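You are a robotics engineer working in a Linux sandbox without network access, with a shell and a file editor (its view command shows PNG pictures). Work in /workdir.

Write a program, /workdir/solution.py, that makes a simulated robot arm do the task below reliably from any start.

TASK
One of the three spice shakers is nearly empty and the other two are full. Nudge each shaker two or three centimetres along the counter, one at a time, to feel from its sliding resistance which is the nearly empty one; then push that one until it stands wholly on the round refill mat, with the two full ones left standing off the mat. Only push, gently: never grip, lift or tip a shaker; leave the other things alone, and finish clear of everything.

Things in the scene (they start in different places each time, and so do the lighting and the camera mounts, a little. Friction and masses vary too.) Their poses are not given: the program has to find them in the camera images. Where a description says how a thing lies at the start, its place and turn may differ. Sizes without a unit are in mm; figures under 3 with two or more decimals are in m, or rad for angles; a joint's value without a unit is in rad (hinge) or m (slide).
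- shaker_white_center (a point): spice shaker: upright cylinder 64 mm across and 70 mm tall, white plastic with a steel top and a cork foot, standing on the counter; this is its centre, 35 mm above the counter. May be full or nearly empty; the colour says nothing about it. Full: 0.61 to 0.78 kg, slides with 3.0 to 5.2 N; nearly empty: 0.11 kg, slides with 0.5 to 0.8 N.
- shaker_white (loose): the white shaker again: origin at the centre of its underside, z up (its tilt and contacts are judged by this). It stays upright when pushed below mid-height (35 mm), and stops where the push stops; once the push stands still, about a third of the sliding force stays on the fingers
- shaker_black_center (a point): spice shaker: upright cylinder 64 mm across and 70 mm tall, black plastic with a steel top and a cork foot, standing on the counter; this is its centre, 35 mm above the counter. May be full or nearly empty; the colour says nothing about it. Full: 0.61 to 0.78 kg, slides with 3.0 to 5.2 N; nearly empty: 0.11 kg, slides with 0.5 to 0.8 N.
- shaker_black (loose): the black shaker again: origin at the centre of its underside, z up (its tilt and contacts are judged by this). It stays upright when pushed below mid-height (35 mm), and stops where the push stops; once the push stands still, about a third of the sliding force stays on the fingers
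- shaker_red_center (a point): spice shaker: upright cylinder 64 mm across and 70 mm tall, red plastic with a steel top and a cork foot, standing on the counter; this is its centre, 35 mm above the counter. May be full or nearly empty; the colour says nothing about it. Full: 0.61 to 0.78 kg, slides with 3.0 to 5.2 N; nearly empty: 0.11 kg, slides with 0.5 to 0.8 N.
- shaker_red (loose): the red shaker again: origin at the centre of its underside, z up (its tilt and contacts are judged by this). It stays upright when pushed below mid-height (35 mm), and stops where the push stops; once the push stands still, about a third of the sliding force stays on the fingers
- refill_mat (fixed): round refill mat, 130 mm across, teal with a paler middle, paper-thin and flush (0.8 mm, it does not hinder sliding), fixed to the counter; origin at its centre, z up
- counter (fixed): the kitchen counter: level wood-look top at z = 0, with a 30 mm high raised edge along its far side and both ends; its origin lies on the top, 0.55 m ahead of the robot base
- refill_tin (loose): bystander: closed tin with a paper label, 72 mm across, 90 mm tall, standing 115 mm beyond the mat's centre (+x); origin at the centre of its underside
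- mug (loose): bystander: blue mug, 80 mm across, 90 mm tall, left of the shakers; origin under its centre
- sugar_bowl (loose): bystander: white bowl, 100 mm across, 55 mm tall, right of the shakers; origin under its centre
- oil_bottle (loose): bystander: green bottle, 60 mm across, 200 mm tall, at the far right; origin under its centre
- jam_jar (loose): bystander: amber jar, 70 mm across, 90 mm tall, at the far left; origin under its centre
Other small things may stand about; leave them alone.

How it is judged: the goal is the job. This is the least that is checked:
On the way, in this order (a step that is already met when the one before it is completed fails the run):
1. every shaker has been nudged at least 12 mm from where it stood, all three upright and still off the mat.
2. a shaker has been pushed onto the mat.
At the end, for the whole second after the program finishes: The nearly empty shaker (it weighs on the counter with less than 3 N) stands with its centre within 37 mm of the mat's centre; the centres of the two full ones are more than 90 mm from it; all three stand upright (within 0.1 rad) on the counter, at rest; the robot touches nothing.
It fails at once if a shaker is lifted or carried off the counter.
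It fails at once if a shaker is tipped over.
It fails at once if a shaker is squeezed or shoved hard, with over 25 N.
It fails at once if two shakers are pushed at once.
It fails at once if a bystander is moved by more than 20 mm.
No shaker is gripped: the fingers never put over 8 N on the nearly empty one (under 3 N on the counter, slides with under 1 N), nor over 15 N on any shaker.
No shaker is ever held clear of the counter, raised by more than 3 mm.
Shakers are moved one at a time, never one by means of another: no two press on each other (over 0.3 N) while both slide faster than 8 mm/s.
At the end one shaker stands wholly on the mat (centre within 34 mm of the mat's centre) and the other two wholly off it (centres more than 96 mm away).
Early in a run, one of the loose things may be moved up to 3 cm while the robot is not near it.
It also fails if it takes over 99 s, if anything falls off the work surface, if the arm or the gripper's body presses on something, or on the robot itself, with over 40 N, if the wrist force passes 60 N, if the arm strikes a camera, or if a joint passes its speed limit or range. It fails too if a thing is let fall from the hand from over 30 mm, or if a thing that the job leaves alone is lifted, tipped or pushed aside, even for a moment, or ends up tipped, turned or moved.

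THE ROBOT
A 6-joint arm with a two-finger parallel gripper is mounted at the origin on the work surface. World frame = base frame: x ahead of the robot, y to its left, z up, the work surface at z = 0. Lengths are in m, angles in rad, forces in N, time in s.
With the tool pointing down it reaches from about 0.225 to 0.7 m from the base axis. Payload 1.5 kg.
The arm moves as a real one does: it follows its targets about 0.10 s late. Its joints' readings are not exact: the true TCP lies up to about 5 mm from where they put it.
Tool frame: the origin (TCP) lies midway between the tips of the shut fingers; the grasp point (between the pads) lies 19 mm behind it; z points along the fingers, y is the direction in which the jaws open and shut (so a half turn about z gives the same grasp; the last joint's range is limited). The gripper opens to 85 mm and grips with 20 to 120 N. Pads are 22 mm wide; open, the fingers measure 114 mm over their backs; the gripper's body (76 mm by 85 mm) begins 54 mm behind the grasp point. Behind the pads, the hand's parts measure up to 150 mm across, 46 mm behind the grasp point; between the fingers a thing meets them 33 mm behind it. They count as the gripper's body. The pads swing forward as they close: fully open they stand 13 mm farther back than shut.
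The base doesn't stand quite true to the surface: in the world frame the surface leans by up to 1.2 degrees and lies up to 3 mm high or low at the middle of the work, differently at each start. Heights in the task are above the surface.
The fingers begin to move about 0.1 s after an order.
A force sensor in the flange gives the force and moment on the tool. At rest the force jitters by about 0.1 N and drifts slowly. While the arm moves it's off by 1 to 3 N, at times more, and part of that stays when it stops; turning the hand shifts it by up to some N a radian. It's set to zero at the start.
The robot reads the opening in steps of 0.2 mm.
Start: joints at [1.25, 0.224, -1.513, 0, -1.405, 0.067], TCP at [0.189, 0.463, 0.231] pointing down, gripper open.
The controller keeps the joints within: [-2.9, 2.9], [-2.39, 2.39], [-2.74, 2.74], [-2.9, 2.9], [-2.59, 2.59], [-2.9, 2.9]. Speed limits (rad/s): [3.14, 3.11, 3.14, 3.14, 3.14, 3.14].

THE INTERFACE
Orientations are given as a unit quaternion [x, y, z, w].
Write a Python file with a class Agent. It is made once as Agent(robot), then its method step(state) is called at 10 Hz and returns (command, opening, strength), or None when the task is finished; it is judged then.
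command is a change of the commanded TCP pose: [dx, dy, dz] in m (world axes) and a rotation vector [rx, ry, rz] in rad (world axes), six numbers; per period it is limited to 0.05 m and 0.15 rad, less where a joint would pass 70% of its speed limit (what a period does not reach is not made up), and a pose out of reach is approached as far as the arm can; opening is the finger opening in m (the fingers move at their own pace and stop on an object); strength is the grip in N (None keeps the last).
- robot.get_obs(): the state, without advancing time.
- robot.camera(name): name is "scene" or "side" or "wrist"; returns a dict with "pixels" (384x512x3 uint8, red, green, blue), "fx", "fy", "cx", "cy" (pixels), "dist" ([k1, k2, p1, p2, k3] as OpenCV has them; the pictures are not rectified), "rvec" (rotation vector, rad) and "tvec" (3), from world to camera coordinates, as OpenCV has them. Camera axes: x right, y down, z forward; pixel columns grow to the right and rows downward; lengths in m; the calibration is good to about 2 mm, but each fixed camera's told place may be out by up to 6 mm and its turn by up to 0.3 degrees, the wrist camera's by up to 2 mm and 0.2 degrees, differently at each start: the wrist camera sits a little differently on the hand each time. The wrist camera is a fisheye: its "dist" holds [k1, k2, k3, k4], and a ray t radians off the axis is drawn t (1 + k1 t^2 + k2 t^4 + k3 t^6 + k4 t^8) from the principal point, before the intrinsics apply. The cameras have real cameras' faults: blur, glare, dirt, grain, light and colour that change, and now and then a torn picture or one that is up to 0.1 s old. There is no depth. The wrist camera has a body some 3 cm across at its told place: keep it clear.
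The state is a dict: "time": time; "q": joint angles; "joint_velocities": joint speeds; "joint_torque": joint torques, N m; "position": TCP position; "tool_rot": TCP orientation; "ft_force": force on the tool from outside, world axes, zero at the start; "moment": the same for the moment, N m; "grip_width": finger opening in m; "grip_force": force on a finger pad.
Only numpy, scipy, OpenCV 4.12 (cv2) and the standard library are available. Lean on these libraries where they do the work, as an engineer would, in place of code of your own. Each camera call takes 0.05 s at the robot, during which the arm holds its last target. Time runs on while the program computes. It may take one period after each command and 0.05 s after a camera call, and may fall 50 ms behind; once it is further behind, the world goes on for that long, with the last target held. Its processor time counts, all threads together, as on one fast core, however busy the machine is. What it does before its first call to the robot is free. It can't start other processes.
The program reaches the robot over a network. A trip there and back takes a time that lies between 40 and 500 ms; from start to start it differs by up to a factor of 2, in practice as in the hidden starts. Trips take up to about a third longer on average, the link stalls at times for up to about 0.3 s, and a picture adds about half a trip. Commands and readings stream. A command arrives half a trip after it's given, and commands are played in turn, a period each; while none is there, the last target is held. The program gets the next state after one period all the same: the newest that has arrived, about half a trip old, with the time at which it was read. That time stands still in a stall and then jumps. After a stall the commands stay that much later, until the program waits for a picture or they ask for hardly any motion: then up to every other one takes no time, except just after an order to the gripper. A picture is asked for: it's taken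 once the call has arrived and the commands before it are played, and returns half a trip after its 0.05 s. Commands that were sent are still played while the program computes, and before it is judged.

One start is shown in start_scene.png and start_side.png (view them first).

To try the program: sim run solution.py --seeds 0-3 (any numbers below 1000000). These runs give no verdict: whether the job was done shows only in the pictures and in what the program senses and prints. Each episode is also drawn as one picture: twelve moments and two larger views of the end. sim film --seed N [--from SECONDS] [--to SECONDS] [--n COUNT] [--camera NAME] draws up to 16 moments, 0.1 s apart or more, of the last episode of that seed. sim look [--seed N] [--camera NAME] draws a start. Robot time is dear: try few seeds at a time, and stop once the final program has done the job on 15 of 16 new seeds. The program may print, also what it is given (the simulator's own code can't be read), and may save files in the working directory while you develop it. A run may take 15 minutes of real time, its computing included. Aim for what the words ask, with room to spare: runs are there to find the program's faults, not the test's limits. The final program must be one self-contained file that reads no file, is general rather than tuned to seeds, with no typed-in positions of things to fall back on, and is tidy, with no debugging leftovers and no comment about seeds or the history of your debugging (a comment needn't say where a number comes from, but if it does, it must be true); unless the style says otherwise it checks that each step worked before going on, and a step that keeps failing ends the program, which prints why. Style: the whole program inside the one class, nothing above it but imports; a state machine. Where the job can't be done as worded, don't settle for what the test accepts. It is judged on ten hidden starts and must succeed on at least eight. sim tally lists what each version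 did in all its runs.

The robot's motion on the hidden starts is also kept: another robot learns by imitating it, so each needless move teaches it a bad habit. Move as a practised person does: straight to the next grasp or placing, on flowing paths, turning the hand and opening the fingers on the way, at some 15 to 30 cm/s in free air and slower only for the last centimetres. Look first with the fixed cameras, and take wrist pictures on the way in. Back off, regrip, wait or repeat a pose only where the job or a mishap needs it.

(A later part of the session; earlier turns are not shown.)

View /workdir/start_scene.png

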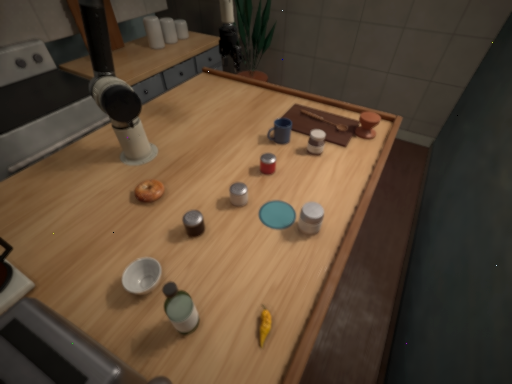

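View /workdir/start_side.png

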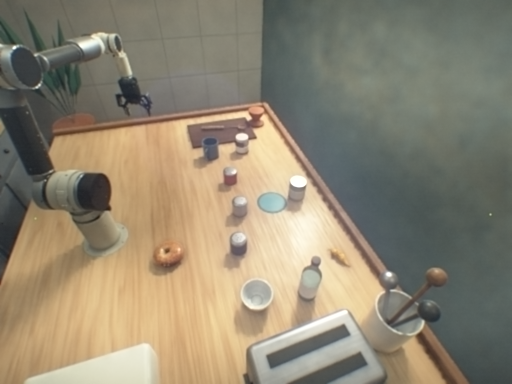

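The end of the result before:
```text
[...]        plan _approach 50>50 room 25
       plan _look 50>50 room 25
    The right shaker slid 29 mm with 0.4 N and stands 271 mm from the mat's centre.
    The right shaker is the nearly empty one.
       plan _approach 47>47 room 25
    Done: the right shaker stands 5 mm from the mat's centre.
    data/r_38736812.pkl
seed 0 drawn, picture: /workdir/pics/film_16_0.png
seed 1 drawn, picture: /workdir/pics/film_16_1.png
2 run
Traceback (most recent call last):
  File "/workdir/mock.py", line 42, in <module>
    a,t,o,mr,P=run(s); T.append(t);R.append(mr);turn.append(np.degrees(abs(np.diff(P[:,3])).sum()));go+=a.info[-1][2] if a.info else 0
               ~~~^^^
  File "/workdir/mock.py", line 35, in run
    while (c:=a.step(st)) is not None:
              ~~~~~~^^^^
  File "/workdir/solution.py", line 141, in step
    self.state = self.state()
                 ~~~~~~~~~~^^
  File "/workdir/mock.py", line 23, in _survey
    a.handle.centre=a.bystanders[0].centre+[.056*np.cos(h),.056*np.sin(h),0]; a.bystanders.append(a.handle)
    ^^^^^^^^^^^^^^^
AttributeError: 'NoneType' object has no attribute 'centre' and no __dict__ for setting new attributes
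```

View /workdir/pics/film_16_0.png

```bash
cd /workdir; cat > a2.py <<'E'
import pickle,sys,numpy as np,cv2
np.set_printoptions(precision=1,suppress=True,linewidth=190)
log,pics=pickle.load(open(f'data/r_{sys.argv[1]}.pkl','rb'))
for e in log:
    if e[0]=='loc': print('     loc',e[1],e[2],e[3]*1e3,'->',None if e[4] is None else e[4]*1e3)
    elif len(sys.argv)>2:
        s=e[2]; print(f"{e[1][1:9]:8s} {s['time']:5.2f}",e[3][:3]*1e3,'%4.0f'%np.degrees(e[3][3]),s['position']*1e3,'qd',s['joint_velocities'],'M',s['moment']*100,'%.1f'%s['grip_force'])
W=[p[2]['pixels'][...,::-1] for p in pics if p[0]=='wrist']
W+=[W[0]*0]*(-len(W)%4)
cv2.imwrite('m.png',np.vstack([np.hstack(W[i:i+4]) for i in range(0,len(W),4)]))
E
python3 a2.py 38736812 | grep loc; python3 a2.py 5ebb4c5e v | cut -c1-140
```

View /workdir/m.png

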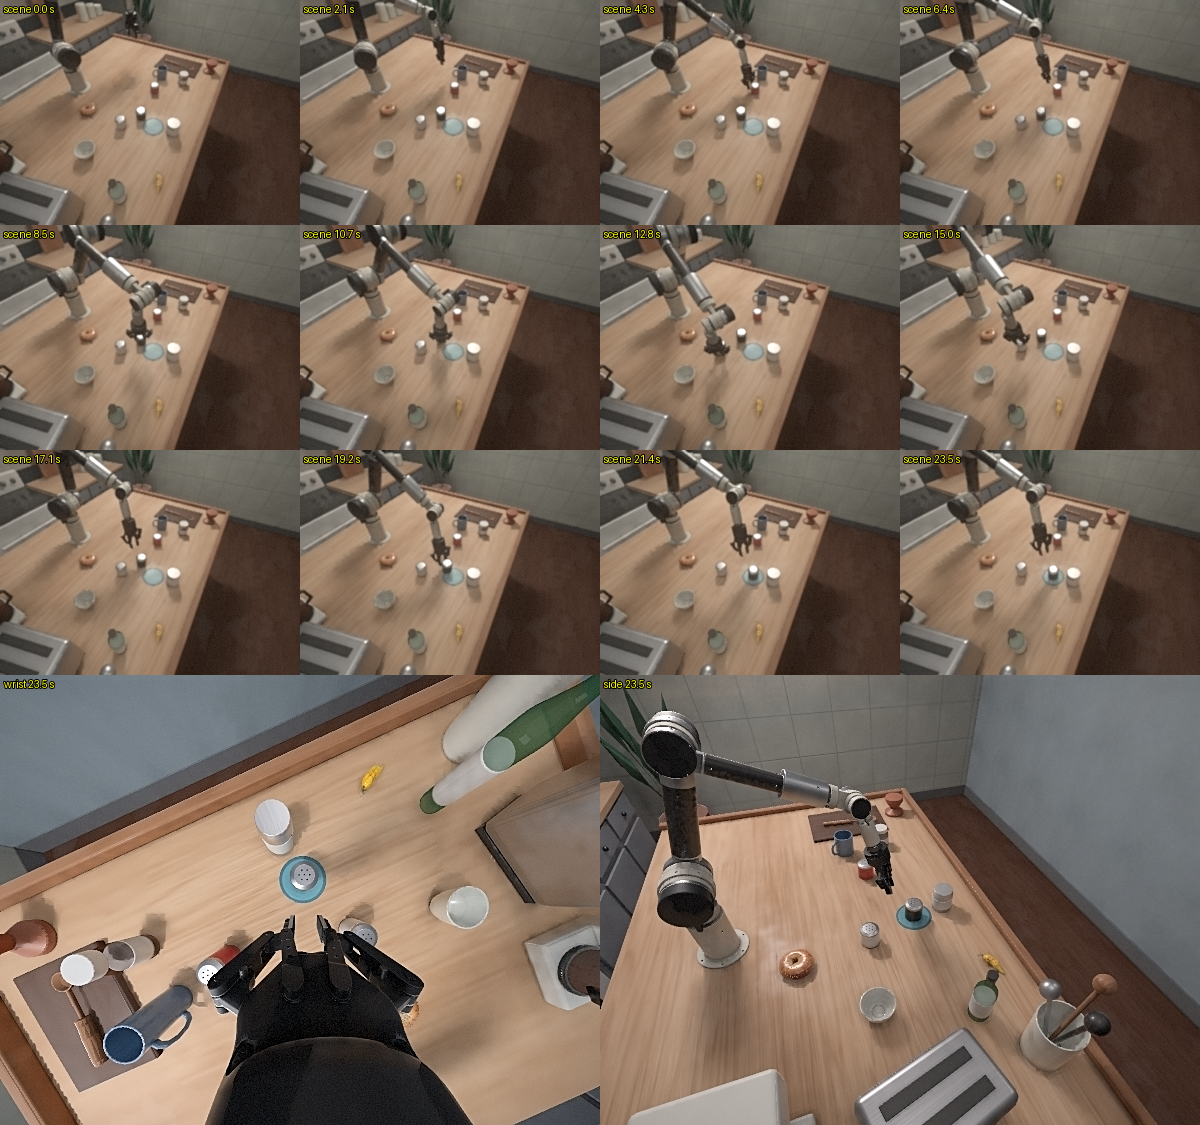

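```text
     loc 2 mug [494. 374.   0.] -> [489.7 375.5  -1.4]
     loc 3 left shaker [452. 222.   0.] -> [449.5 221.7   1.4]
     loc 3 mat [660.  62.   0.] -> [658.6  65.5  -2.6]
     loc 3 middle shaker [452.  66.   0.] -> [450.4  62.4   1.6]
     loc 3 mug [489.7 375.5  -1.4] -> [487.6 380.9   0.7]
     loc 4 left shaker [473.  213.2   1.4] -> [471.9 215.    2.7]
     loc 4 mat [658.6  65.5  -2.6] -> [657.8  66.5  -0.4]
     loc 4 middle shaker [450.4  62.4   1.6] -> [449.8  65.    3.8]
     loc 4 mug [487.6 380.9   0.7] -> [487.8 381.6   1.2]
     loc 5 middle shaker [449.8  65.    3.8] -> [450.3  67.5   0.8]
     loc 5 mat [657.8  66.5  -0.4] -> [658.1  68.5  -2.9]
     loc 5 left shaker [471.9 215.    2.7] -> [471.8 217.8   2. ]
     loc 5 right shaker [ 458. -156.    0.] -> [ 457.9 -166.1   -2.2]
     loc 6 middle shaker [474.9  63.1   0.8] -> [473.9  65.1   2.7]
     loc 6 mat [658.1  68.5  -2.9] -> [658.1  68.2  -1.6]
     loc 6 left shaker [471.9 215.    2.7] -> [471.4 216.3   3.6]
     loc 6 right shaker [ 457.9 -166.1   -2.2] -> [ 456.1 -166.8    1.6]
     loc 7 right shaker [ 456.1 -166.8    1.6] -> [ 458.6 -154.9    2.1]
     loc 7 mat [658.1  68.2  -1.6] -> [659.1  73.1   0.4]
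     loc 8 right shaker [ 474.7 -135.8    2.1] -> [ 474.8 -131.4    3.4]
     loc 8 mat [658.1  68.2  -1.6] -> [658.1  70.5   1.5]
     loc 8 middle shaker [473.9  65.1   2.7] -> [473.7  66.7   4. ]
     loc 9 right shaker [658.1  68.2  -1.6] -> [657.9  72.1   0.3]
     loc 9 mat [658.1  68.2  -1.6] -> [655.4  68.2   1.2]
     loc 9 left shaker [471.9 215.    2.7] -> [465.3 218.6   4.2]
     loc 9 middle shaker [473.9  65.1   2.7] -> [472.7  64.2   4.1]
     loc 9 tin [775.  62.   0.] -> None
     loc 2 mug [476. 416.   0.] -> [488.9 395.5   2.3]
look      0.00 [190.2 461.6 230.1]   67 [189.  462.6 230.7] qd [ 0. -0. -0. -0. -0.  0.] M [-0. -0.  0.] 0.0
look      0.87 [197.  455.8 226.5]   65 [189.  462.6 230.7] qd [-0. -0. -0.  0.  0. -0.] M [ 0.3  0.5 -0.3] 0.0
look      0.97 [211.3 443.5 219. ]   61 [189.  462.6 230.7] qd [-0.  0.  0. -0. -0. -0.] M [-0.1  0.2  0.2] 0.0
look      1.07 [229.3 428.1 209.5]   55 [190.  462.6 230.8] qd [-0.1 -0.  -0.1 -0.   0.1  0.1] M [ 2.6  4.8 -0.2] 0.0
look      1.17 [247.7 412.4 199.8]   50 [196.8 458.4 227.5] qd [-0.3 -0.2 -0.4  0.   0.3  0.3] M [7.5 6.5 0.6] 0.0
look      1.27 [266.  396.7 190.2]   44 [209.5 446.5 219.9] qd [-0.4 -0.2 -0.5 -0.   0.4  0.5] M [2.5 5.  0.4] 0.0
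look      1.37 [284.3 381.  180.5]   39 [227.  431.4 211. ] qd [-0.4 -0.2 -0.5 -0.1  0.4  0.5] M [-0.7  0.1 -0.2] 0.0
look      1.47 [302.7 365.3 170.9]   33 [245.5 415.6 201.6] qd [-0.4 -0.2 -0.5 -0.1  0.4  0.5] M [-3.3 -0.4 -0.3] 0.0
look      1.56 [321.  349.6 161.2]   27 [262.5 401.1 192.8] qd [-0.4 -0.2 -0.4 -0.1  0.4  0.6] M [-4.1 -0.3 -0.9] 0.0
look      1.67 [339.3 333.9 151.6]   22 [282.5 384.1 182.4] qd [-0.4 -0.1 -0.4 -0.1  0.4  0.6] M [-3.9  0.5 -1.4] 0.0
look      1.77 [357.7 318.2 141.9]   16 [300.9 368.4 172.8] qd [-0.4 -0.1 -0.3 -0.2  0.4  0.6] M [-7.2 -1.5 -2.7] 0.0
look      1.87 [376.  302.5 132.3]   11 [319.4 352.8 163.2] qd [-0.4  0.  -0.3 -0.2  0.4  0.6] M [-7.6  0.7 -2.3] 0.0
look      1.96 [394.3 286.8 122.6]    5 [336.4 338.5 155.3] qd [-0.4  0.  -0.2 -0.2  0.4  0.7] M [-8.9  0.7 -4. ] 0.0
look      2.06 [412.7 271.1 113. ]   -1 [355.3 323.3 148.2] qd [-0.4  0.1 -0.2 -0.2  0.4  0.7] M [-11.7   2.3  -4.5] 0.0
look      2.17 [429.2 256.9 104.2]   -6 [375.4 306.5 138.4] qd [-0.4  0.2 -0.1 -0.3  0.4  0.8] M [-9.9  1.4 -5.2] 0.0
look      2.27 [439.6 248.   98.8]   -9 [393.9 290.7 128.6] qd [-0.4  0.2 -0.1 -0.3  0.3  0.8] M [-10.8   3.6  -5.8] 0.0
look      2.37 [442.8 245.3  97.1]  -10 [412.1 275.1 119.1] qd [-0.3  0.3 -0.  -0.3  0.3  0.8] M [-13.6   3.   -8.2] 0.0
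look      2.46 [443.  245.1  97. ]  -10 [426.9 262.  110.8] qd [-0.3  0.2 -0.  -0.3  0.2  0.6] M [-13.9  -0.8  -8.1] 0.0
look      2.57 [443.  245.1  97. ]  -10 [437.5 250.6 102.8] qd [-0.1  0.1 -0.  -0.1  0.1  0.3] M [-13.3  -1.3  -8.7] 0.0
     loc 3 left shaker [506. 234.   0.] -> [508.6 219.7   3.3]
     loc 3 mat [636. -52.   0.] -> [646.7 -66.3  -3.3]
     loc 3 mug [488.9 395.5   2.3] -> [482.  401.7   6.5]
check_nu  2.67 [443.1 244.2  96.7]  -10 [441.3 246.3  99.4] qd [-0.   0.  -0.  -0.1  0.   0.1] M [-11.8   2.3  -8.2] 0.0
check_nu  3.04 [444.1 239.8  94.3]  -10 [442.3 245.3  97.4] qd [ 0.  0.  0. -0. -0.  0.] M [-10.1   2.3  -7.6] 0.0
check_nu  3.14 [446.4 233.8  87.1]  -10 [442.4 245.2  97.2] qd [-0. -0.  0.  0.  0.  0.] M [-11.5   3.2  -9.1] 0.0
check_nu  3.24 [449.6 230.4  74.8]  -10 [443.5 244.4  97.3] qd [-0.1 -0.   0.  -0.   0.1 -0. ] M [-9.9  4.2 -8.9] 0.0
check_nu  3.33 [452.9 229.5  60.4]  -10 [446.6 242.7  97.2] qd [-0.1  0.  -0.  -0.   0.1 -0.1] M [-7.1  1.9 -7.3] 0.0
check_nu  3.43 [456.3 228.9  45.9]  -10 [449.  237.2  91.2] qd [-0.1  0.1 -0.1 -0.   0.2 -0. ] M [-12.5   4.   -8.1] 0.0
check_nu  3.54 [459.8 228.3  33.3]  -10 [451.  231.9  77.4] qd [-0.1  0.3 -0.1 -0.1  0.3  0. ] M [-12.6   4.6  -9.2] 0.0
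check_nu  3.63 [463.5 227.7  26.2]  -10 [453.7 230.2  64. ] qd [-0.1  0.3 -0.  -0.1  0.3  0.1] M [-12.3   2.2  -9.4] 0.0
check_nu  3.73 [467.3 227.   24.4]  -10 [457.  229.4  49.4] qd [-0.1  0.3 -0.  -0.1  0.3  0.1] M [-9.9  2.7 -8.5] 0.0
check_nu  3.84 [471.3 226.3  24.3]  -10 [460.1 228.4  35.2] qd [-0.1  0.3 -0.  -0.1  0.2  0. ] M [-9.9  3.6 -7.9] 0.0
check_nu  3.94 [475.2 225.6  24.3]  -10 [461.3 226.1  25.6] qd [-0.1  0.2  0.  -0.   0.1 -0. ] M [-9.5  4.3 -7.9] 0.0
check_nu  4.04 [479.1 224.9  24.3]  -10 [463.8 224.6  22.1] qd [-0.1  0.1  0.1 -0.   0.  -0.1] M [-10.8   6.6  -7.5] 0.0
check_nu  4.14 [483.1 224.2  24.3]  -10 [469.7 225.3  23.8] qd [-0.1  0.1  0.1 -0.  -0.  -0.1] M [-9.6  3.6 -7.6] 0.0
check_nu  4.23 [487.  223.5  24.3]  -10 [474.7 225.5  24.9] qd [-0.1  0.1  0.1  0.  -0.  -0.1] M [-5.9 26.  -5.4] 0.5
check_nu  4.34 [491.  222.8  24.3]  -10 [479.2 225.4  24.9] qd [-0.1  0.1  0.1  0.  -0.  -0.1] M [-1.7 38.7 -3.6] 0.7
check_nu  4.43 [494.6 222.2  24.3]  -10 [483.2 225.3  24.9] qd [-0.1  0.1  0.1  0.  -0.  -0.1] M [ -8.5  41.5 -10.2] 0.9
check_nu  4.54 [496.9 221.8  24.3]  -10 [487.2 224.3  25. ] qd [-0.1  0.1  0.1  0.  -0.  -0.1] M [-2.2 41.1 -6.2] 0.9
check_nu  4.64 [497.7 221.7  24.3]  -10 [490.9 223.5  24.9] qd [-0.1  0.1  0.1  0.  -0.  -0.1] M [-4.3 41.8 -7.1] 0.9
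check_nu  4.73 [497.7 221.6  24.3]  -10 [494.2 222.8  24.9] qd [-0.   0.1  0.1  0.  -0.  -0.1] M [-3.7 38.7 -7.2] 0.9
check_nu  4.83 [497.7 221.6  24.3]  -10 [496.7 222.2  24.9] qd [-0.   0.   0.1  0.  -0.  -0. ] M [-4.  36.9 -7.3] 0.9
     loc 4 left shaker [533.2 215.4   3.3] -> [531.9 214.7   6. ]
     loc 4 mat [646.7 -66.3  -3.3] -> [643.5 -62.6   1.3]
     loc 4 mug [482.  401.7   6.5] -> [481.6 402.6   7.6]
     loc 4 jar [652. 420.   0.] -> [655.4 415.1   3.4]
look      4.94 [496.9 221.8  24.9]  -10 [497.8 222.   24.9] qd [-0.  0.  0.  0. -0. -0.] M [-1.5 39.8 -6.2] 0.9
look      5.26 [492.5 222.6  28.2]  -10 [497.9 221.9  24.9] qd [ 0.  0. -0. -0.  0.  0.] M [ 0.1 34.5 -5.1] 0.8
look      5.37 [484.9 223.9  37.5]  -10 [497.8 221.9  24.8] qd [-0.  0.  0. -0. -0.  0.] M [ 2.7 30.  -4.7] 0.7
look      5.47 [479.4 224.9  55.2]  -10 [497.7 221.7  24.9] qd [-0. -0. -0.  0. -0. -0.] M [ 7.9 12.9 -2.1] 0.4
look      5.57 [478.1 225.1  79.3]  -10 [495.7 221.5  28.3] qd [ 0.1 -0.2 -0.1  0.  -0.1  0.1] M [-12.   -0.5  -8.2] 0.0
look      5.66 [478.4 224.1 103.6]  -10 [488.4 222.   36.3] qd [ 0.1 -0.4 -0.1  0.1 -0.3  0. ] M [-11.7   5.1  -9.5] 0.0
look      5.77 [480.2 218.  120.4]   -7 [481.5 223.1  54.3] qd [ 0.1 -0.4 -0.   0.1 -0.4 -0.1] M [-6.5  0.8 -6.5] 0.0
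look      5.87 [484.3 204.9 126.4]   -2 [476.7 221.7  73.9] qd [ 0.  -0.4  0.1  0.1 -0.5 -0.2] M [-10.8   5.9  -9. ] 0.0
look      5.96 [489.5 188.1 127. ]    5 [476.5 222.   94.7] qd [-0.  -0.4  0.2  0.2 -0.4 -0.5] M [-9.4  4.7 -8.6] 0.0
look      6.07 [494.8 171.  127. ]   13 [478.4 219.5 115.1] qd [-0.2 -0.3  0.   0.3 -0.1 -1.1] M [-3.2  2.2 -6.5] 0.0
look      6.17 [500.1 153.9 127. ]   20 [483.2 209.3 125.9] qd [-0.5 -0.2 -0.   0.4 -0.  -1.7] M [-3.9 -3.4 -5.7] 0.0
look      6.27 [505.3 136.8 127. ]   27 [487.8 193.2 128.6] qd [-0.6 -0.1 -0.1  0.5  0.2 -2. ] M [-8.3  4.1 -5.4] 0.0
look      6.37 [510.6 119.7 127. ]   34 [492.4 175.7 128.2] qd [-0.6 -0.1 -0.   0.6  0.1 -2.1] M [-9.1  4.2 -6.3] 0.0
look      6.47 [515.9 102.6 127. ]   41 [496.6 158.2 126.9] qd [-0.6  0.  -0.   0.6 -0.  -2.1] M [-8.8  5.  -4.7] 0.0
look      6.56 [521.2  85.5 127. ]   48 [501.  142.7 126.5] qd [-0.6  0.   0.1  0.6 -0.1 -2.1] M [-10.2   7.5  -3.5] 0.0
look      6.66 [526.5  68.4 127. ]   56 [507.  125.9 128.9] qd [-0.6  0.1  0.2  0.6 -0.3 -2.1] M [-8.   5.8 -3.4] 0.0
look      6.77 [531.8  51.3 127. ]   63 [513.1 107.5 129.5] qd [-0.6  0.2  0.3  0.5 -0.4 -2. ] M [-13.3   7.2  -2.4] 0.0
look      6.87 [537.1  34.2 127. ]   70 [518.4  90.5 129.4] qd [-0.6  0.3  0.4  0.4 -0.4 -1.9] M [-9.5  9.9 -0.7] 0.0
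look      6.97 [542.3  17.  127. ]   77 [523.8  73.4 129.5] qd [-0.5  0.3  0.4  0.3 -0.5 -1.8] M [-11.    8.5  -1.1] 0.0
look      7.07 [547.6  -0.1 127. ]   84 [529.3  56.4 129.7] qd [-0.5  0.4  0.5  0.2 -0.5 -1.7] M [-12.2   8.2   0.1] 0.0
look      7.16 [552.9 -17.2 126.8]   91 [534.3  40.8 129.8] qd [-0.4  0.4  0.5  0.1 -0.5 -1.6] M [-12.8   7.5  -0.1] 0.0
look      7.27 [558.2 -34.3 124.7]   99 [540.1  22.3 129.9] qd [-0.4  0.4  0.6  0.  -0.6 -1.5] M [-10.3   9.1   0.5] 0.0
look      7.37 [563.5 -51.4 118. ]  106 [545.6   5.6 130. ] qd [-0.3  0.5  0.6 -0.  -0.6 -1.4] M [-14.1   9.    2.1] 0.0
look      7.46 [568.6 -67.8 108.3]  113 [550.8  -8.5 130.1] qd [-0.3  0.5  0.6 -0.1 -0.5 -1.4] M [-11.    8.3   1.2] 0.0
look      7.56 [572.3 -79.9 100.6]  118 [556.5 -25.6 128.5] qd [-0.2  0.5  0.6 -0.1 -0.5 -1.3] M [-13.8  10.1   2.3] 0.0
look      7.67 [573.8 -84.8  97.4]  120 [562.6 -44.1 122.7] qd [-0.2  0.5  0.6 -0.2 -0.4 -1.3] M [-13.7   8.4   2.1] 0.0
look      7.77 [574.  -85.4  97. ]  120 [567.7 -60.3 113.7] qd [-0.2  0.5  0.5 -0.2 -0.3 -1.1] M [-18.2   5.6   2.8] 0.0
look      7.87 [574.  -85.4  97. ]  120 [571.4 -72.9 104.9] qd [-0.1  0.3  0.3 -0.1 -0.2 -0.7] M [-20.4   5.3   3.3] 0.0
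     loc 5 middle shaker [542. -30.   0.] -> [546.9 -29.5   2.9]
     loc 5 mat [643.5 -62.6   1.3] -> None
     loc 5 right shaker [ 470. -138.    0.] -> [ 476.9 -142.3    3.7]
     loc 5 tin [751. -52.   0.] -> None
check_nu  7.97 [574.5 -85.3  96.2]  120 [573.1 -79.2 100. ] qd [-0.   0.1  0.1 -0.  -0.1 -0.3] M [-21.1   6.5   4.1] 0.0
check_nu  8.28 [576.  -84.5  91.5]  120 [573.9 -83.4  98.7] qd [-0.  0.  0. -0.  0. -0.] M [-16.    9.5   3.9] 0.0
check_nu  8.39 [576.9 -82.6  80.7]  120 [573.9 -83.9  98.1] qd [-0.  0.  0. -0.  0. -0.] M [-16.7   9.7   3.5] 0.0
check_nu  8.49 [575.9 -79.8  66.7]  120 [574.2 -84.1  97. ] qd [-0.   0.1  0.  -0.   0.   0. ] M [-16.6   7.7   4.1] 0.0
check_nu  8.58 [574.2 -76.8  52.1]  120 [574.  -84.1  93.2] qd [ 0.   0.1 -0.   0.   0.1  0. ] M [-15.7  12.3   4.7] 0.0
check_nu  8.69 [572.5 -73.8  38.1]  120 [578.2 -85.1  84.1] qd [ 0.   0.1 -0.1  0.   0.3 -0. ] M [-19.9   5.8   4.2] 0.0
check_nu  8.78 [570.7 -70.6  28.2]  120 [577.9 -83.4  71.3] qd [ 0.1  0.1 -0.2 -0.   0.3 -0. ] M [-18.6   7.    4.1] 0.0
check_nu  8.89 [568.7 -67.3  24.3]  120 [574.4 -79.4  53.9] qd [ 0.1  0.1 -0.2  0.   0.3 -0. ] M [-18.4   8.7   3.9] 0.0
check_nu  8.99 [566.7 -63.9  23.9]  120 [572.2 -74.9  39.8] qd [ 0.1  0.1 -0.2  0.   0.3 -0. ] M [-17.3   7.5   4.1] 0.0
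check_nu  9.09 [564.7 -60.4  23.9]  120 [570.2 -70.9  29.5] qd [ 0.1  0.  -0.1  0.   0.2  0. ] M [-18.2   6.9   3.7] 0.0
check_nu  9.19 [562.7 -56.9  23.9]  120 [568.1 -67.1  24.2] qd [ 0.1 -0.  -0.1  0.   0.1 -0. ] M [-20.3   7.    4.2] 0.0
check_nu  9.29 [560.7 -53.5  23.9]  120 [565.2 -63.2  20.8] qd [ 0.1 -0.  -0.1  0.   0.1  0. ] M [-19.3   5.    4. ] 0.0
check_nu  9.38 [558.7 -50.   23.9]  120 [563.6 -60.1  21. ] qd [ 0.1 -0.1 -0.1  0.   0.1  0. ] M [-22.1   4.6   4.5] 0.1
check_nu  9.45 [556.7 -46.5  23.9]  120 [562.8 -57.8  22.2] qd [ 0.  -0.1 -0.1  0.   0.1  0. ] M [-24.5   4.9   4.8] 0.1
check_nu  9.59 [554.8 -43.2  23.9]  120 [560.6 -52.9  23.8] qd [ 0.1 -0.1 -0.1  0.   0.   0. ] M [-23.4   4.3   4.5] 0.1
check_nu  9.69 [553.2 -40.5  23.9]  120 [558.7 -49.4  24.1] qd [ 0.1 -0.1 -0.1  0.   0.1  0. ] M [-25.7   3.4   4.7] 0.1
check_nu  9.79 [552.5 -39.2  23.9]  120 [556.7 -45.9  24.2] qd [ 0.1 -0.1 -0.1  0.   0.1  0. ] M [-24.    4.5   4.1] 0.1
check_nu  9.89 [552.4 -39.   23.9]  120 [554.8 -42.6  24.3] qd [ 0.  -0.1 -0.1  0.   0.   0. ] M [-24.    5.8   5.1] 0.1
check_nu  9.99 [552.4 -39.   23.9]  120 [553.3 -39.9  24.4] qd [ 0.  -0.  -0.1  0.   0.   0. ] M [-24.1   5.3   4.7] 0.1
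     loc 6 middle shaker [534.4  -7.8   2.9] -> [536.7  -7.4   4.7]
     loc 6 mat [643.5 -62.6   1.3] -> None
     loc 6 left shaker [531.9 214.7   6. ] -> [535.5 220.    7.5]
     loc 6 right shaker [ 476.9 -142.3    3.7] -> None
     loc 6 tin [751. -52.   0.] -> None
look     10.09 [552.8 -39.7  24.4]  120 [552.6 -38.5  24.5] qd [ 0. -0. -0.  0.  0.  0.] M [-20.7   4.6   3.2] 0.1
look     10.41 [555.  -43.7  27.7]  120 [552.4 -38.2  24.5] qd [-0.  0.  0. -0. -0.  0.] M [-22.    3.4   3.5] 0.1
look     10.50 [558.  -52.7  36.1]  120 [552.4 -38.3  24.5] qd [ 0. -0. -0. -0.  0. -0.] M [-22.4   4.2   4.2] 0.1
look     10.61 [557.6 -65.9  50.5]  120 [552.4 -38.3  24.5] qd [ 0. -0. -0. -0. -0.  0.] M [-22.1   4.4   3.5] 0.1
look     10.71 [553.  -81.   69.1]  120 [553.4 -39.6  27.4] qd [-0.1 -0.   0.2 -0.  -0.2 -0.1] M [-12.8  10.7   4. ] 0.0
look     10.81 [546.8 -97.6  86.8]  120 [557.2 -47.5  36.6] qd [-0.2 -0.   0.2 -0.1 -0.3 -0.1] M [-11.3   3.9   1.7] 0.0
look     10.91 [ 539.3 -117.2   97.5]  120 [556.8 -61.6  48.3] qd [-0.2 -0.2  0.1 -0.1 -0.3 -0.1] M [-16.8   1.7   1.9] 0.0
look     11.01 [ 530.6 -140.2  100.5]  120 [552.8 -76.9  65.4] qd [-0.3 -0.3  0.1 -0.1 -0.4 -0.2] M [-17.    5.5   2.6] 0.0
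look     11.11 [ 521.6 -164.2  100.7]  120 [547.4 -93.8  83.2] qd [-0.3 -0.2  0.1 -0.1 -0.3 -0.2] M [-14.8   6.6   3.2] 0.0
look     11.21 [ 513.9 -184.5  100.7]  120 [ 540.7 -113.3   95.2] qd [-0.4 -0.1  0.  -0.1 -0.2 -0.3] M [-12.8   6.9   2.7] 0.0
look     11.31 [ 509.8 -195.2  100.7]  120 [ 532.5 -135.9   99.8] qd [-0.4 -0.   0.  -0.1 -0.1 -0.4] M [-14.2   5.2   2.8] 0.0
look     11.41 [ 508.9 -197.7  100.7]  120 [ 523.4 -159.4  100.4] qd [-0.4  0.  -0.  -0.1 -0.1 -0.3] M [-17.8   6.2   3.1] 0.0
look     11.51 [ 508.9 -197.7  100.7]  120 [ 515.7 -179.6  101.5] qd [-0.3  0.   0.  -0.1 -0.1 -0.2] M [-21.3   8.8   4.2] 0.0
look     11.61 [ 508.9 -197.7  100.7]  120 [ 511.4 -192.2  103. ] qd [-0.1  0.   0.  -0.  -0.  -0.1] M [-22.2  11.7   4.8] 0.0
     loc 7 right shaker [ 476.9 -142.3    3.7] -> [ 477.4 -140.6    1.4]
     loc 7 mat [643.5 -62.6   1.3] -> [645.4 -54.2   5.3]
     loc 7 middle shaker [536.7  -7.4   4.7] -> [536.4  -5.2   6.1]
     loc 7 bowl [ 416. -370.    0.] -> None
check_nu 11.71 [ 508.9 -197.5   99.7]  120 [ 510.1 -196.2  103.5] qd [-0.  0.  0. -0. -0. -0.] M [-18.9   6.2   3.4] 0.0
check_nu 12.02 [ 508.9 -196.6   94.2]  120 [ 509.1 -196.4  101.5] qd [ 0.  0. -0. -0. -0.  0.] M [-18.    4.9   3.9] 0.0
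check_nu 12.12 [ 508.2 -194.4   82.8]  120 [ 509.  -196.5  101.3] qd [ 0.  0. -0. -0.  0.  0.] M [-17.    4.9   3.3] 0.0
check_nu 12.22 [ 506.8 -191.6   68.4]  120 [ 508.8 -196.4  100.6] qd [ 0.  0.  0. -0.  0. -0.] M [-16.3   6.1   3.1] 0.0
check_nu 12.32 [ 505.1 -188.6   53.8]  120 [ 509.9 -196.9   98. ] qd [ 0.   0.1 -0.1  0.   0.2 -0. ] M [-14.7   6.9   2.5] 0.0
check_nu 12.42 [ 503.3 -185.6   39.6]  120 [ 509.6 -197.    87.3] qd [ 0.   0.1 -0.2  0.   0.3 -0. ] M [-17.5   7.1   3.3] 0.0
check_nu 12.52 [ 501.6 -182.5   28.4]  120 [ 506.4 -194.7   71.8] qd [ 0.   0.1 -0.2  0.   0.3 -0. ] M [-17.8   7.7   3.9] 0.0
check_nu 12.62 [ 499.7 -179.2   23.3]  120 [ 503.8 -191.7   55.5] qd [ 0.   0.1 -0.2  0.   0.3 -0. ] M [-16.5   8.8   3.4] 0.0
check_nu 12.72 [ 497.7 -175.8   22.4]  120 [ 502.2 -188.5   41.5] qd [ 0.   0.1 -0.2  0.   0.3 -0. ] M [-18.4   6.9   4.2] 0.0
check_nu 12.82 [ 495.7 -172.3   22.4]  120 [ 500.5 -184.2   30.1] qd [ 0.1  0.  -0.2  0.   0.2 -0. ] M [-19.3   5.6   3.6] 0.0
check_nu 12.93 [ 493.7 -168.9   22.4]  120 [ 498.6 -179.8   23.7] qd [ 0.1  0.  -0.1  0.   0.1  0. ] M [-19.1   5.3   3.8] 0.0
check_nu 13.02 [ 491.7 -165.4   22.4]  120 [ 496.2 -175.7   20. ] qd [ 0.  -0.  -0.1  0.   0.1  0. ] M [-19.7   4.4   4.2] 0.0
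check_nu 13.12 [ 489.7 -161.9   22.4]  120 [ 494.2 -171.6   19.8] qd [ 0.  -0.1 -0.1  0.   0.1  0. ] M [-18.7   7.9   4.1] 0.0
check_nu 13.22 [ 487.7 -158.5   22.4]  120 [ 493.2 -168.8   21.3] qd [ 0.  -0.1 -0.1  0.   0.1  0. ] M [-58.9 -13.1   6.5] 1.0
check_nu 13.32 [ 485.7 -155.    22.4]  120 [ 491.6 -165.1   22.2] qd [ 0.  -0.1 -0.1  0.   0.   0. ] M [-52.2  -7.9   5.3] 0.9
check_nu 13.42 [ 484.  -152.1   22.4]  120 [ 489.8 -161.8   22.5] qd [ 0.  -0.1 -0.1  0.   0.1  0. ] M [-50.1 -10.6   3.3] 0.9
check_nu 13.52 [ 483.1 -150.5   22.4]  120 [ 487.8 -158.2   22.7] qd [ 0.  -0.1 -0.1  0.   0.   0. ] M [-50.6 -11.2   4. ] 0.9
check_nu 13.62 [ 482.9 -150.2   22.4]  120 [ 485.8 -154.5   22.9] qd [ 0.  -0.1 -0.1  0.   0.   0. ] M [-53.5 -13.6   4.4] 0.9
check_nu 13.72 [ 482.9 -150.1   22.4]  120 [ 484.1 -151.6   23. ] qd [ 0.  -0.1 -0.1  0.   0.   0. ] M [-48.7 -13.7   3.8] 0.9
check_nu 13.82 [ 482.9 -150.1   22.4]  120 [ 483.2 -149.9   23.1] qd [ 0. -0. -0.  0.  0.  0.] M [-48.8 -11.2   4.2] 0.9
     loc 8 right shaker [ 464.9 -119.     1.4] -> [ 467.4 -120.1    3.4]
     loc 8 mat [645.4 -54.2   5.3] -> [646.3 -54.9   5. ]
     loc 8 middle shaker [536.7  -7.4   4.7] -> [537.5  -5.9   5.7]
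look     13.93 [ 483.3 -150.9   23. ]  120 [ 482.9 -149.5   23. ] qd [ 0. -0. -0. -0.  0.  0.] M [-50. -10.   4.] 0.9
look     14.23 [ 485.5 -154.7   26.3]  120 [ 482.9 -149.4   23. ] qd [-0. -0. -0.  0.  0. -0.] M [-49.4  -8.8   4.5] 0.9
look     14.33 [ 489.4 -161.5   35.6]  120 [ 482.9 -149.5   23. ] qd [ 0. -0.  0.  0.  0. -0.] M [-49.   -9.2   4. ] 0.9
look     14.43 [ 492.2 -166.2   53.3]  120 [ 482.9 -149.4   23. ] qd [ 0.  0.  0. -0. -0. -0.] M [-49.2  -8.7   5.1] 0.9
look     14.54 [ 492.8 -167.    76.1]  120 [ 484.5 -150.5   26.7] qd [-0.  -0.   0.2  0.  -0.2 -0. ] M [-15.   10.8   4.3] 0.0
look     14.64 [ 492.6 -164.1   93.9]  117 [ 489.8 -156.    37.2] qd [-0.1 -0.   0.3  0.  -0.3 -0. ] M [-19.7   4.3   3.4] 0.0
look     14.74 [ 492.1 -157.4  100.9]  112 [ 492.  -161.    50.8] qd [-0.  -0.2  0.2 -0.  -0.4  0. ] M [-23.1   4.2   4.2] 0.0
look     14.84 [ 491.3 -148.4  101.7]  105 [ 492.9 -162.4   71.1] qd [-0.  -0.3  0.1 -0.  -0.3  0.3] M [-17.6   6.5   3.1] 0.0
look     14.94 [ 490.6 -139.1  101.7]   98 [ 493.7 -162.1   89.8] qd [-0.  -0.3  0.   0.1 -0.1  0.6] M [-19.3  13.    5. ] 0.0
look     15.04 [ 489.8 -129.9  101.7]   91 [ 494.9 -157.2  101.6] qd [-0.  -0.3 -0.3  0.2  0.1  0.9] M [-16.8   8.8   4.2] 0.0
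look     15.14 [ 489.1 -120.6  101.7]   84 [ 492.8 -149.9  103.5] qd [ 0.  -0.3 -0.4  0.2  0.3  1.1] M [-20.1   8.2   4.1] 0.0
look     15.24 [ 488.3 -111.3  101.7]   77 [ 491.2 -141.3  103.2] qd [ 0.1 -0.3 -0.4  0.2  0.4  1.1] M [-17.    6.9   3.3] 0.0
look     15.34 [ 487.6 -102.1  101.7]   69 [ 490.4 -132.1  103.2] qd [ 0.1 -0.3 -0.5  0.2  0.4  1.2] M [-18.3   7.1   2.9] 0.0
look     15.44 [486.9 -92.8 101.7]   62 [ 489.8 -122.9  103.3] qd [ 0.1 -0.3 -0.5  0.1  0.4  1.2] M [-15.5   8.7   2.4] 0.0
look     15.54 [486.1 -83.5 101.7]   55 [ 489.1 -113.6  103.3] qd [ 0.2 -0.4 -0.5  0.1  0.5  1.3] M [-17.2   8.    2.2] 0.0
look     15.64 [485.4 -74.3 101.7]   48 [ 488.4 -104.3  103.4] qd [ 0.2 -0.3 -0.5  0.   0.5  1.3] M [-14.6   4.4  -0.3] 0.0
look     15.74 [484.6 -65.  101.7]   41 [487.7 -95.  103.4] qd [ 0.2 -0.3 -0.4  0.   0.5  1.4] M [-15.2   9.4   0.4] 0.0
look     15.84 [483.9 -55.8 101.7]   34 [487.4 -84.6 103.6] qd [ 0.3 -0.3 -0.4  0.   0.5  1.4] M [-14.    8.   -0.3] 0.0
look     15.93 [483.1 -46.5 101.7]   26 [486.8 -75.6 103.7] qd [ 0.3 -0.3 -0.4 -0.2  0.5  1.5] M [-12.3   7.   -1.8] 0.0
look     16.04 [482.4 -37.2 101.7]   19 [486.  -65.6 103.7] qd [ 0.3 -0.3 -0.4 -0.2  0.4  1.6] M [-15.6   6.7  -2.8] 0.0
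look     16.14 [481.6 -28.  101.7]   12 [485.2 -56.4 103.7] qd [ 0.4 -0.3 -0.3 -0.3  0.4  1.7] M [-14.3   5.8  -3.9] 0.0
look     16.24 [480.9 -18.7 101.7]    5 [484.3 -47.2 103.7] qd [ 0.4 -0.2 -0.3 -0.4  0.3  1.8] M [-12.4   4.6  -5.7] 0.0
look     16.34 [480.1  -9.4 101.7]   -2 [483.5 -37.9 103.6] qd [ 0.5 -0.2 -0.3 -0.5  0.3  1.9] M [-13.3   4.9  -6.2] 0.0
look     16.40 [479.4  -0.2 101.7]   -9 [483.  -32.5 103.6] qd [ 0.5 -0.2 -0.2 -0.5  0.2  2. ] M [-13.6   5.7  -6.3] 0.0
look     16.54 [478.7   8.7 101.7]  -16 [481.8 -19.4 103.6] qd [ 0.5 -0.1 -0.2 -0.6  0.1  2. ] M [-9.4  2.2 -6.7] 0.0
look     16.63 [478.2  15.1 101.7]  -21 [481.1 -10.9 103.7] qd [ 0.5 -0.  -0.1 -0.6  0.   2.1] M [-11.3   4.2  -7.5] 0.0
look     16.74 [477.9  17.7 101.7]  -23 [481.3  -0.6 104.3] qd [ 0.5 -0.  -0.  -0.6  0.   2. ] M [-10.9   6.2  -8. ] 0.0
look     16.84 [477.9  18.  101.7]  -23 [482.5   8.7 106.7] qd [ 0.4  0.  -0.  -0.4 -0.1  1.6] M [-10.1   0.7 -10. ] 0.0
look     16.94 [477.9  18.  101.7]  -23 [480.2  15.3 105.6] qd [ 0.2  0.1 -0.  -0.2 -0.1  0.9] M [-9.6  3.6 -9.6] 0.0
     loc 9 middle shaker [536.7  -7.4   4.7] -> [532.4  -7.6   1.6]
     loc 9 mat [646.3 -54.9   5. ] -> [641.6 -56.4   2.4]
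     loc 9 left shaker [531.9 214.7   6. ] -> [532.  224.    3.1]
     loc 9 right shaker [ 467.4 -120.1    3.4] -> [ 461.7 -122.4    1.9]
check_de 17.04 [477.6  18.1 100.8]  -23 [478.4  18.2 104.1] qd [ 0.1  0.  -0.  -0.1 -0.   0.3] M [-8.6  1.4 -8.7] 0.0
check_de 17.36 [476.6  18.1  95.5]  -24 [478.1  18.4 102.9] qd [ 0.  0.  0. -0. -0.  0.] M [-12.9   2.  -10.2] 0.0
check_de 17.46 [476.5  17.6  84.3]  -24 [477.9  18.5 102.5] qd [ 0.  0.  0. -0.  0.  0.] M [-14.4   3.3 -11.7] 0.0
check_de 17.56 [478.5  16.5  70. ]  -24 [477.8  18.6 101.9] qd [ 0.   0.  -0.  -0.   0.   0.1] M [-14.3   3.2 -10.4] 0.0
check_de 17.65 [481.5  15.1  55.4]  -24 [479.2  18.9  99.5] qd [ 0.   0.1 -0.1 -0.1  0.2  0.1] M [-14.    0.2 -10. ] 0.0
check_de 17.75 [484.7  13.7  41. ]  -24 [479.1  18.9  88.9] qd [-0.   0.2 -0.1 -0.1  0.3  0.1] M [-10.3   2.2  -9. ] 0.0
check_de 17.86 [487.9  12.3  29.4]  -24 [479.3  19.1  72.7] qd [ 0.   0.3 -0.1 -0.1  0.4  0.1] M [-11.7   3.9 -10. ] 0.0
check_de 17.96 [491.4  10.7  23.7]  -24 [482.1  19.   58.1] qd [-0.   0.3 -0.  -0.1  0.4  0.1] M [-10.8   2.2  -9.7] 0.0
check_de 18.05 [495.    9.1  22.6]  -24 [484.9  18.   44.9] qd [-0.   0.3  0.  -0.1  0.3  0.1] M [-9.4  2.4 -9. ] 0.0
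check_de 18.16 [498.9   7.4  22.7]  -24 [486.9  16.1  31.1] qd [-0.1  0.3 -0.  -0.   0.2  0. ] M [-8.6  1.  -8.6] 0.0
check_de 18.26 [503.5   5.3  22.7]  -24 [487.   13.1  22.4] qd [-0.1  0.2  0.  -0.   0.1 -0. ] M [-11.1   5.7  -9.9] 0.0
check_de 18.36 [509.    2.9  22.7]  -24 [491.5  10.6  21.1] qd [-0.1  0.1  0.1 -0.   0.  -0.1] M [-11.2   4.5  -9.5] 0.0
check_de 18.46 [515.6  -0.1  22.8]  -24 [498.1   8.3  22.9] qd [-0.1  0.1  0.1 -0.  -0.  -0.1] M [-11.7   0.7  -9.1] 0.0
check_de 18.56 [523.5  -3.6  22.8]  -24 [504.1   6.   23.7] qd [-0.1  0.1  0.2  0.1 -0.  -0.1] M [-9.2 11.1 -9.8] 0.1
check_de 18.65 [532.3  -7.5  22.9]  -24 [509.8   4.2  23.8] qd [-0.1  0.1  0.2  0.1 -0.  -0.1] M [-7.   9.5 -9.2] 0.1
check_de 18.76 [541.4 -11.6  23. ]  -24 [516.5   0.9  23.7] qd [-0.1  0.2  0.2  0.1 -0.1 -0.1] M [-7.   9.4 -9.3] 0.2
check_de 18.85 [550.5 -15.7  23.1]  -24 [523.3  -2.4  23.6] qd [-0.1  0.2  0.3  0.1 -0.1 -0.2] M [-9.6  9.  -9.8] 0.2
check_de 18.96 [559.6 -19.8  23.2]  -24 [532.4  -6.7  23.6] qd [-0.1  0.2  0.3  0.1 -0.1 -0.2] M [ -8.9   7.3 -10.2] 0.2
check_de 19.05 [568.7 -23.8  23.2]  -24 [540.6 -10.4  23.6] qd [-0.1  0.2  0.3  0.1 -0.1 -0.2] M [-8.3  7.5 -9.5] 0.2
check_de 19.16 [577.5 -27.8  23.3]  -24 [550.3 -14.8  23.6] qd [-0.1  0.2  0.3  0.1 -0.1 -0.2] M [-6.9  9.4 -9.1] 0.1
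check_de 19.26 [585.4 -31.3  23.3]  -24 [559.4 -18.9  23.7] qd [-0.1  0.2  0.3  0.1 -0.1 -0.2] M [ -8.6   8.9 -10.1] 0.1
check_de 19.36 [592.  -34.3  23.3]  -24 [568.5 -23.   23.8] qd [-0.1  0.2  0.3  0.1 -0.1 -0.1] M [-10.5  10.8  -9.9] 0.1
check_de 19.46 [597.4 -36.6  23.4]  -24 [577.  -26.8  23.7] qd [-0.1  0.2  0.3  0.  -0.1 -0.1] M [-7.7  5.8 -9. ] 0.1
check_de 19.55 [601.6 -38.5  23.4]  -24 [583.8 -29.9  23.7] qd [-0.1  0.2  0.3  0.  -0.1 -0.1] M [-6.6  7.9 -8.7] 0.1
check_de 19.66 [605.2 -40.1  23.4]  -24 [591.2 -33.2  23.8] qd [-0.1  0.1  0.2  0.  -0.1 -0.1] M [-7.3  8.8 -8.3] 0.1
check_de 19.76 [607.7 -41.2  23.4]  -24 [596.6 -35.6  23.8] qd [-0.   0.1  0.2  0.  -0.1 -0.1] M [-8.8  8.  -9.8] 0.1
check_de 19.85 [608.6 -41.7  23.4]  -24 [600.6 -37.4  23.8] qd [-0.   0.1  0.1  0.  -0.  -0.1] M [-8.4  9.  -9. ] 0.1
check_de 19.96 [608.7 -41.7  23.4]  -24 [604.6 -39.1  23.9] qd [-0.   0.1  0.1  0.  -0.  -0. ] M [-8.   8.4 -9. ] 0.1
check_de 20.05 [608.7 -41.7  23.4]  -24 [607.  -40.2  23.9] qd [-0.   0.   0.1  0.  -0.  -0. ] M [-7.5  7.9 -8.4] 0.1
     loc 10 middle shaker [641.6 -56.4   2.4] -> [640.  -56.8   2.8]
     loc 10 mat [641.6 -56.4   2.4] -> [641.1 -55.8   4.4]
     loc 10 right shaker [ 467.4 -120.1    3.4] -> None
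     loc 10 tin [751. -52.   0.] -> [759.7 -41.4  -1.4]
nd       20.16 [608.2 -41.5  23.8]  -24 [608.4 -40.9  23.8] qd [-0.  0.  0.  0. -0. -0.] M [-7.4  7.3 -8.7] 0.1
nd       20.48 [605.4 -40.2  25.8]  -24 [608.6 -40.9  23.9] qd [ 0. -0.  0. -0. -0.  0.] M [-7.6  7.7 -8.9] 0.1
nd       20.57 [599.5 -37.6  31. ]  -24 [608.6 -40.9  23.8] qd [ 0. -0.  0.  0.  0. -0.] M [-7.8  7.5 -9.1] 0.1
nd       20.68 [592.3 -34.3  42.3]  -24 [608.6 -40.9  23.9] qd [-0. -0. -0.  0. -0. -0.] M [-7.8  7.7 -9.1] 0.1
nd       20.78 [585.1 -31.2  61.8]  -24 [607.3 -41.1  25.3] qd [-0.  -0.1 -0.1  0.  -0.   0.1] M [-9.9 -2.  -8.4] 0.0
nd       20.88 [578.2 -28.   85.9]  -24 [601.1 -39.9  29.6] qd [ 0.1 -0.3 -0.2 -0.  -0.1  0.1] M [-11.6   2.4  -9.3] 0.0
nd       20.98 [572.1 -25.3 107.6]  -24 [592.4 -36.3  41.8] qd [ 0.1 -0.4 -0.2  0.  -0.3  0. ] M [-10.7   5.   -9.5] 0.0
nd       21.08 [568.6 -23.8 120. ]  -24 [585.5 -33.1  60.6] qd [ 0.1 -0.5 -0.1  0.1 -0.4 -0. ] M [-12.    2.8 -10. ] 0.0
nd       21.18 [567.7 -23.4 123.3]  -24 [579.3 -29.9  84.2] qd [ 0.1 -0.5 -0.   0.  -0.4  0. ] M [-11.9   2.7  -9.3] 0.0
nd       21.28 [567.7 -23.4 123.4]  -24 [574.1 -27.1 106.4] qd [ 0.1 -0.4  0.   0.  -0.3 -0. ] M [-8.2  1.5 -8.2] 0.0
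nd       21.38 [567.7 -23.4 123.4]  -24 [570.3 -25.2 120. ] qd [ 0.  -0.2 -0.   0.  -0.2 -0. ] M [-12.4   1.6 -10.4] 0.0
nd       21.48 [567.7 -23.4 123.4]  -24 [568.6 -24.1 124.1] qd [ 0. -0.  0.  0. -0. -0.] M [-10.6   3.1  -9.3] 0.0
```

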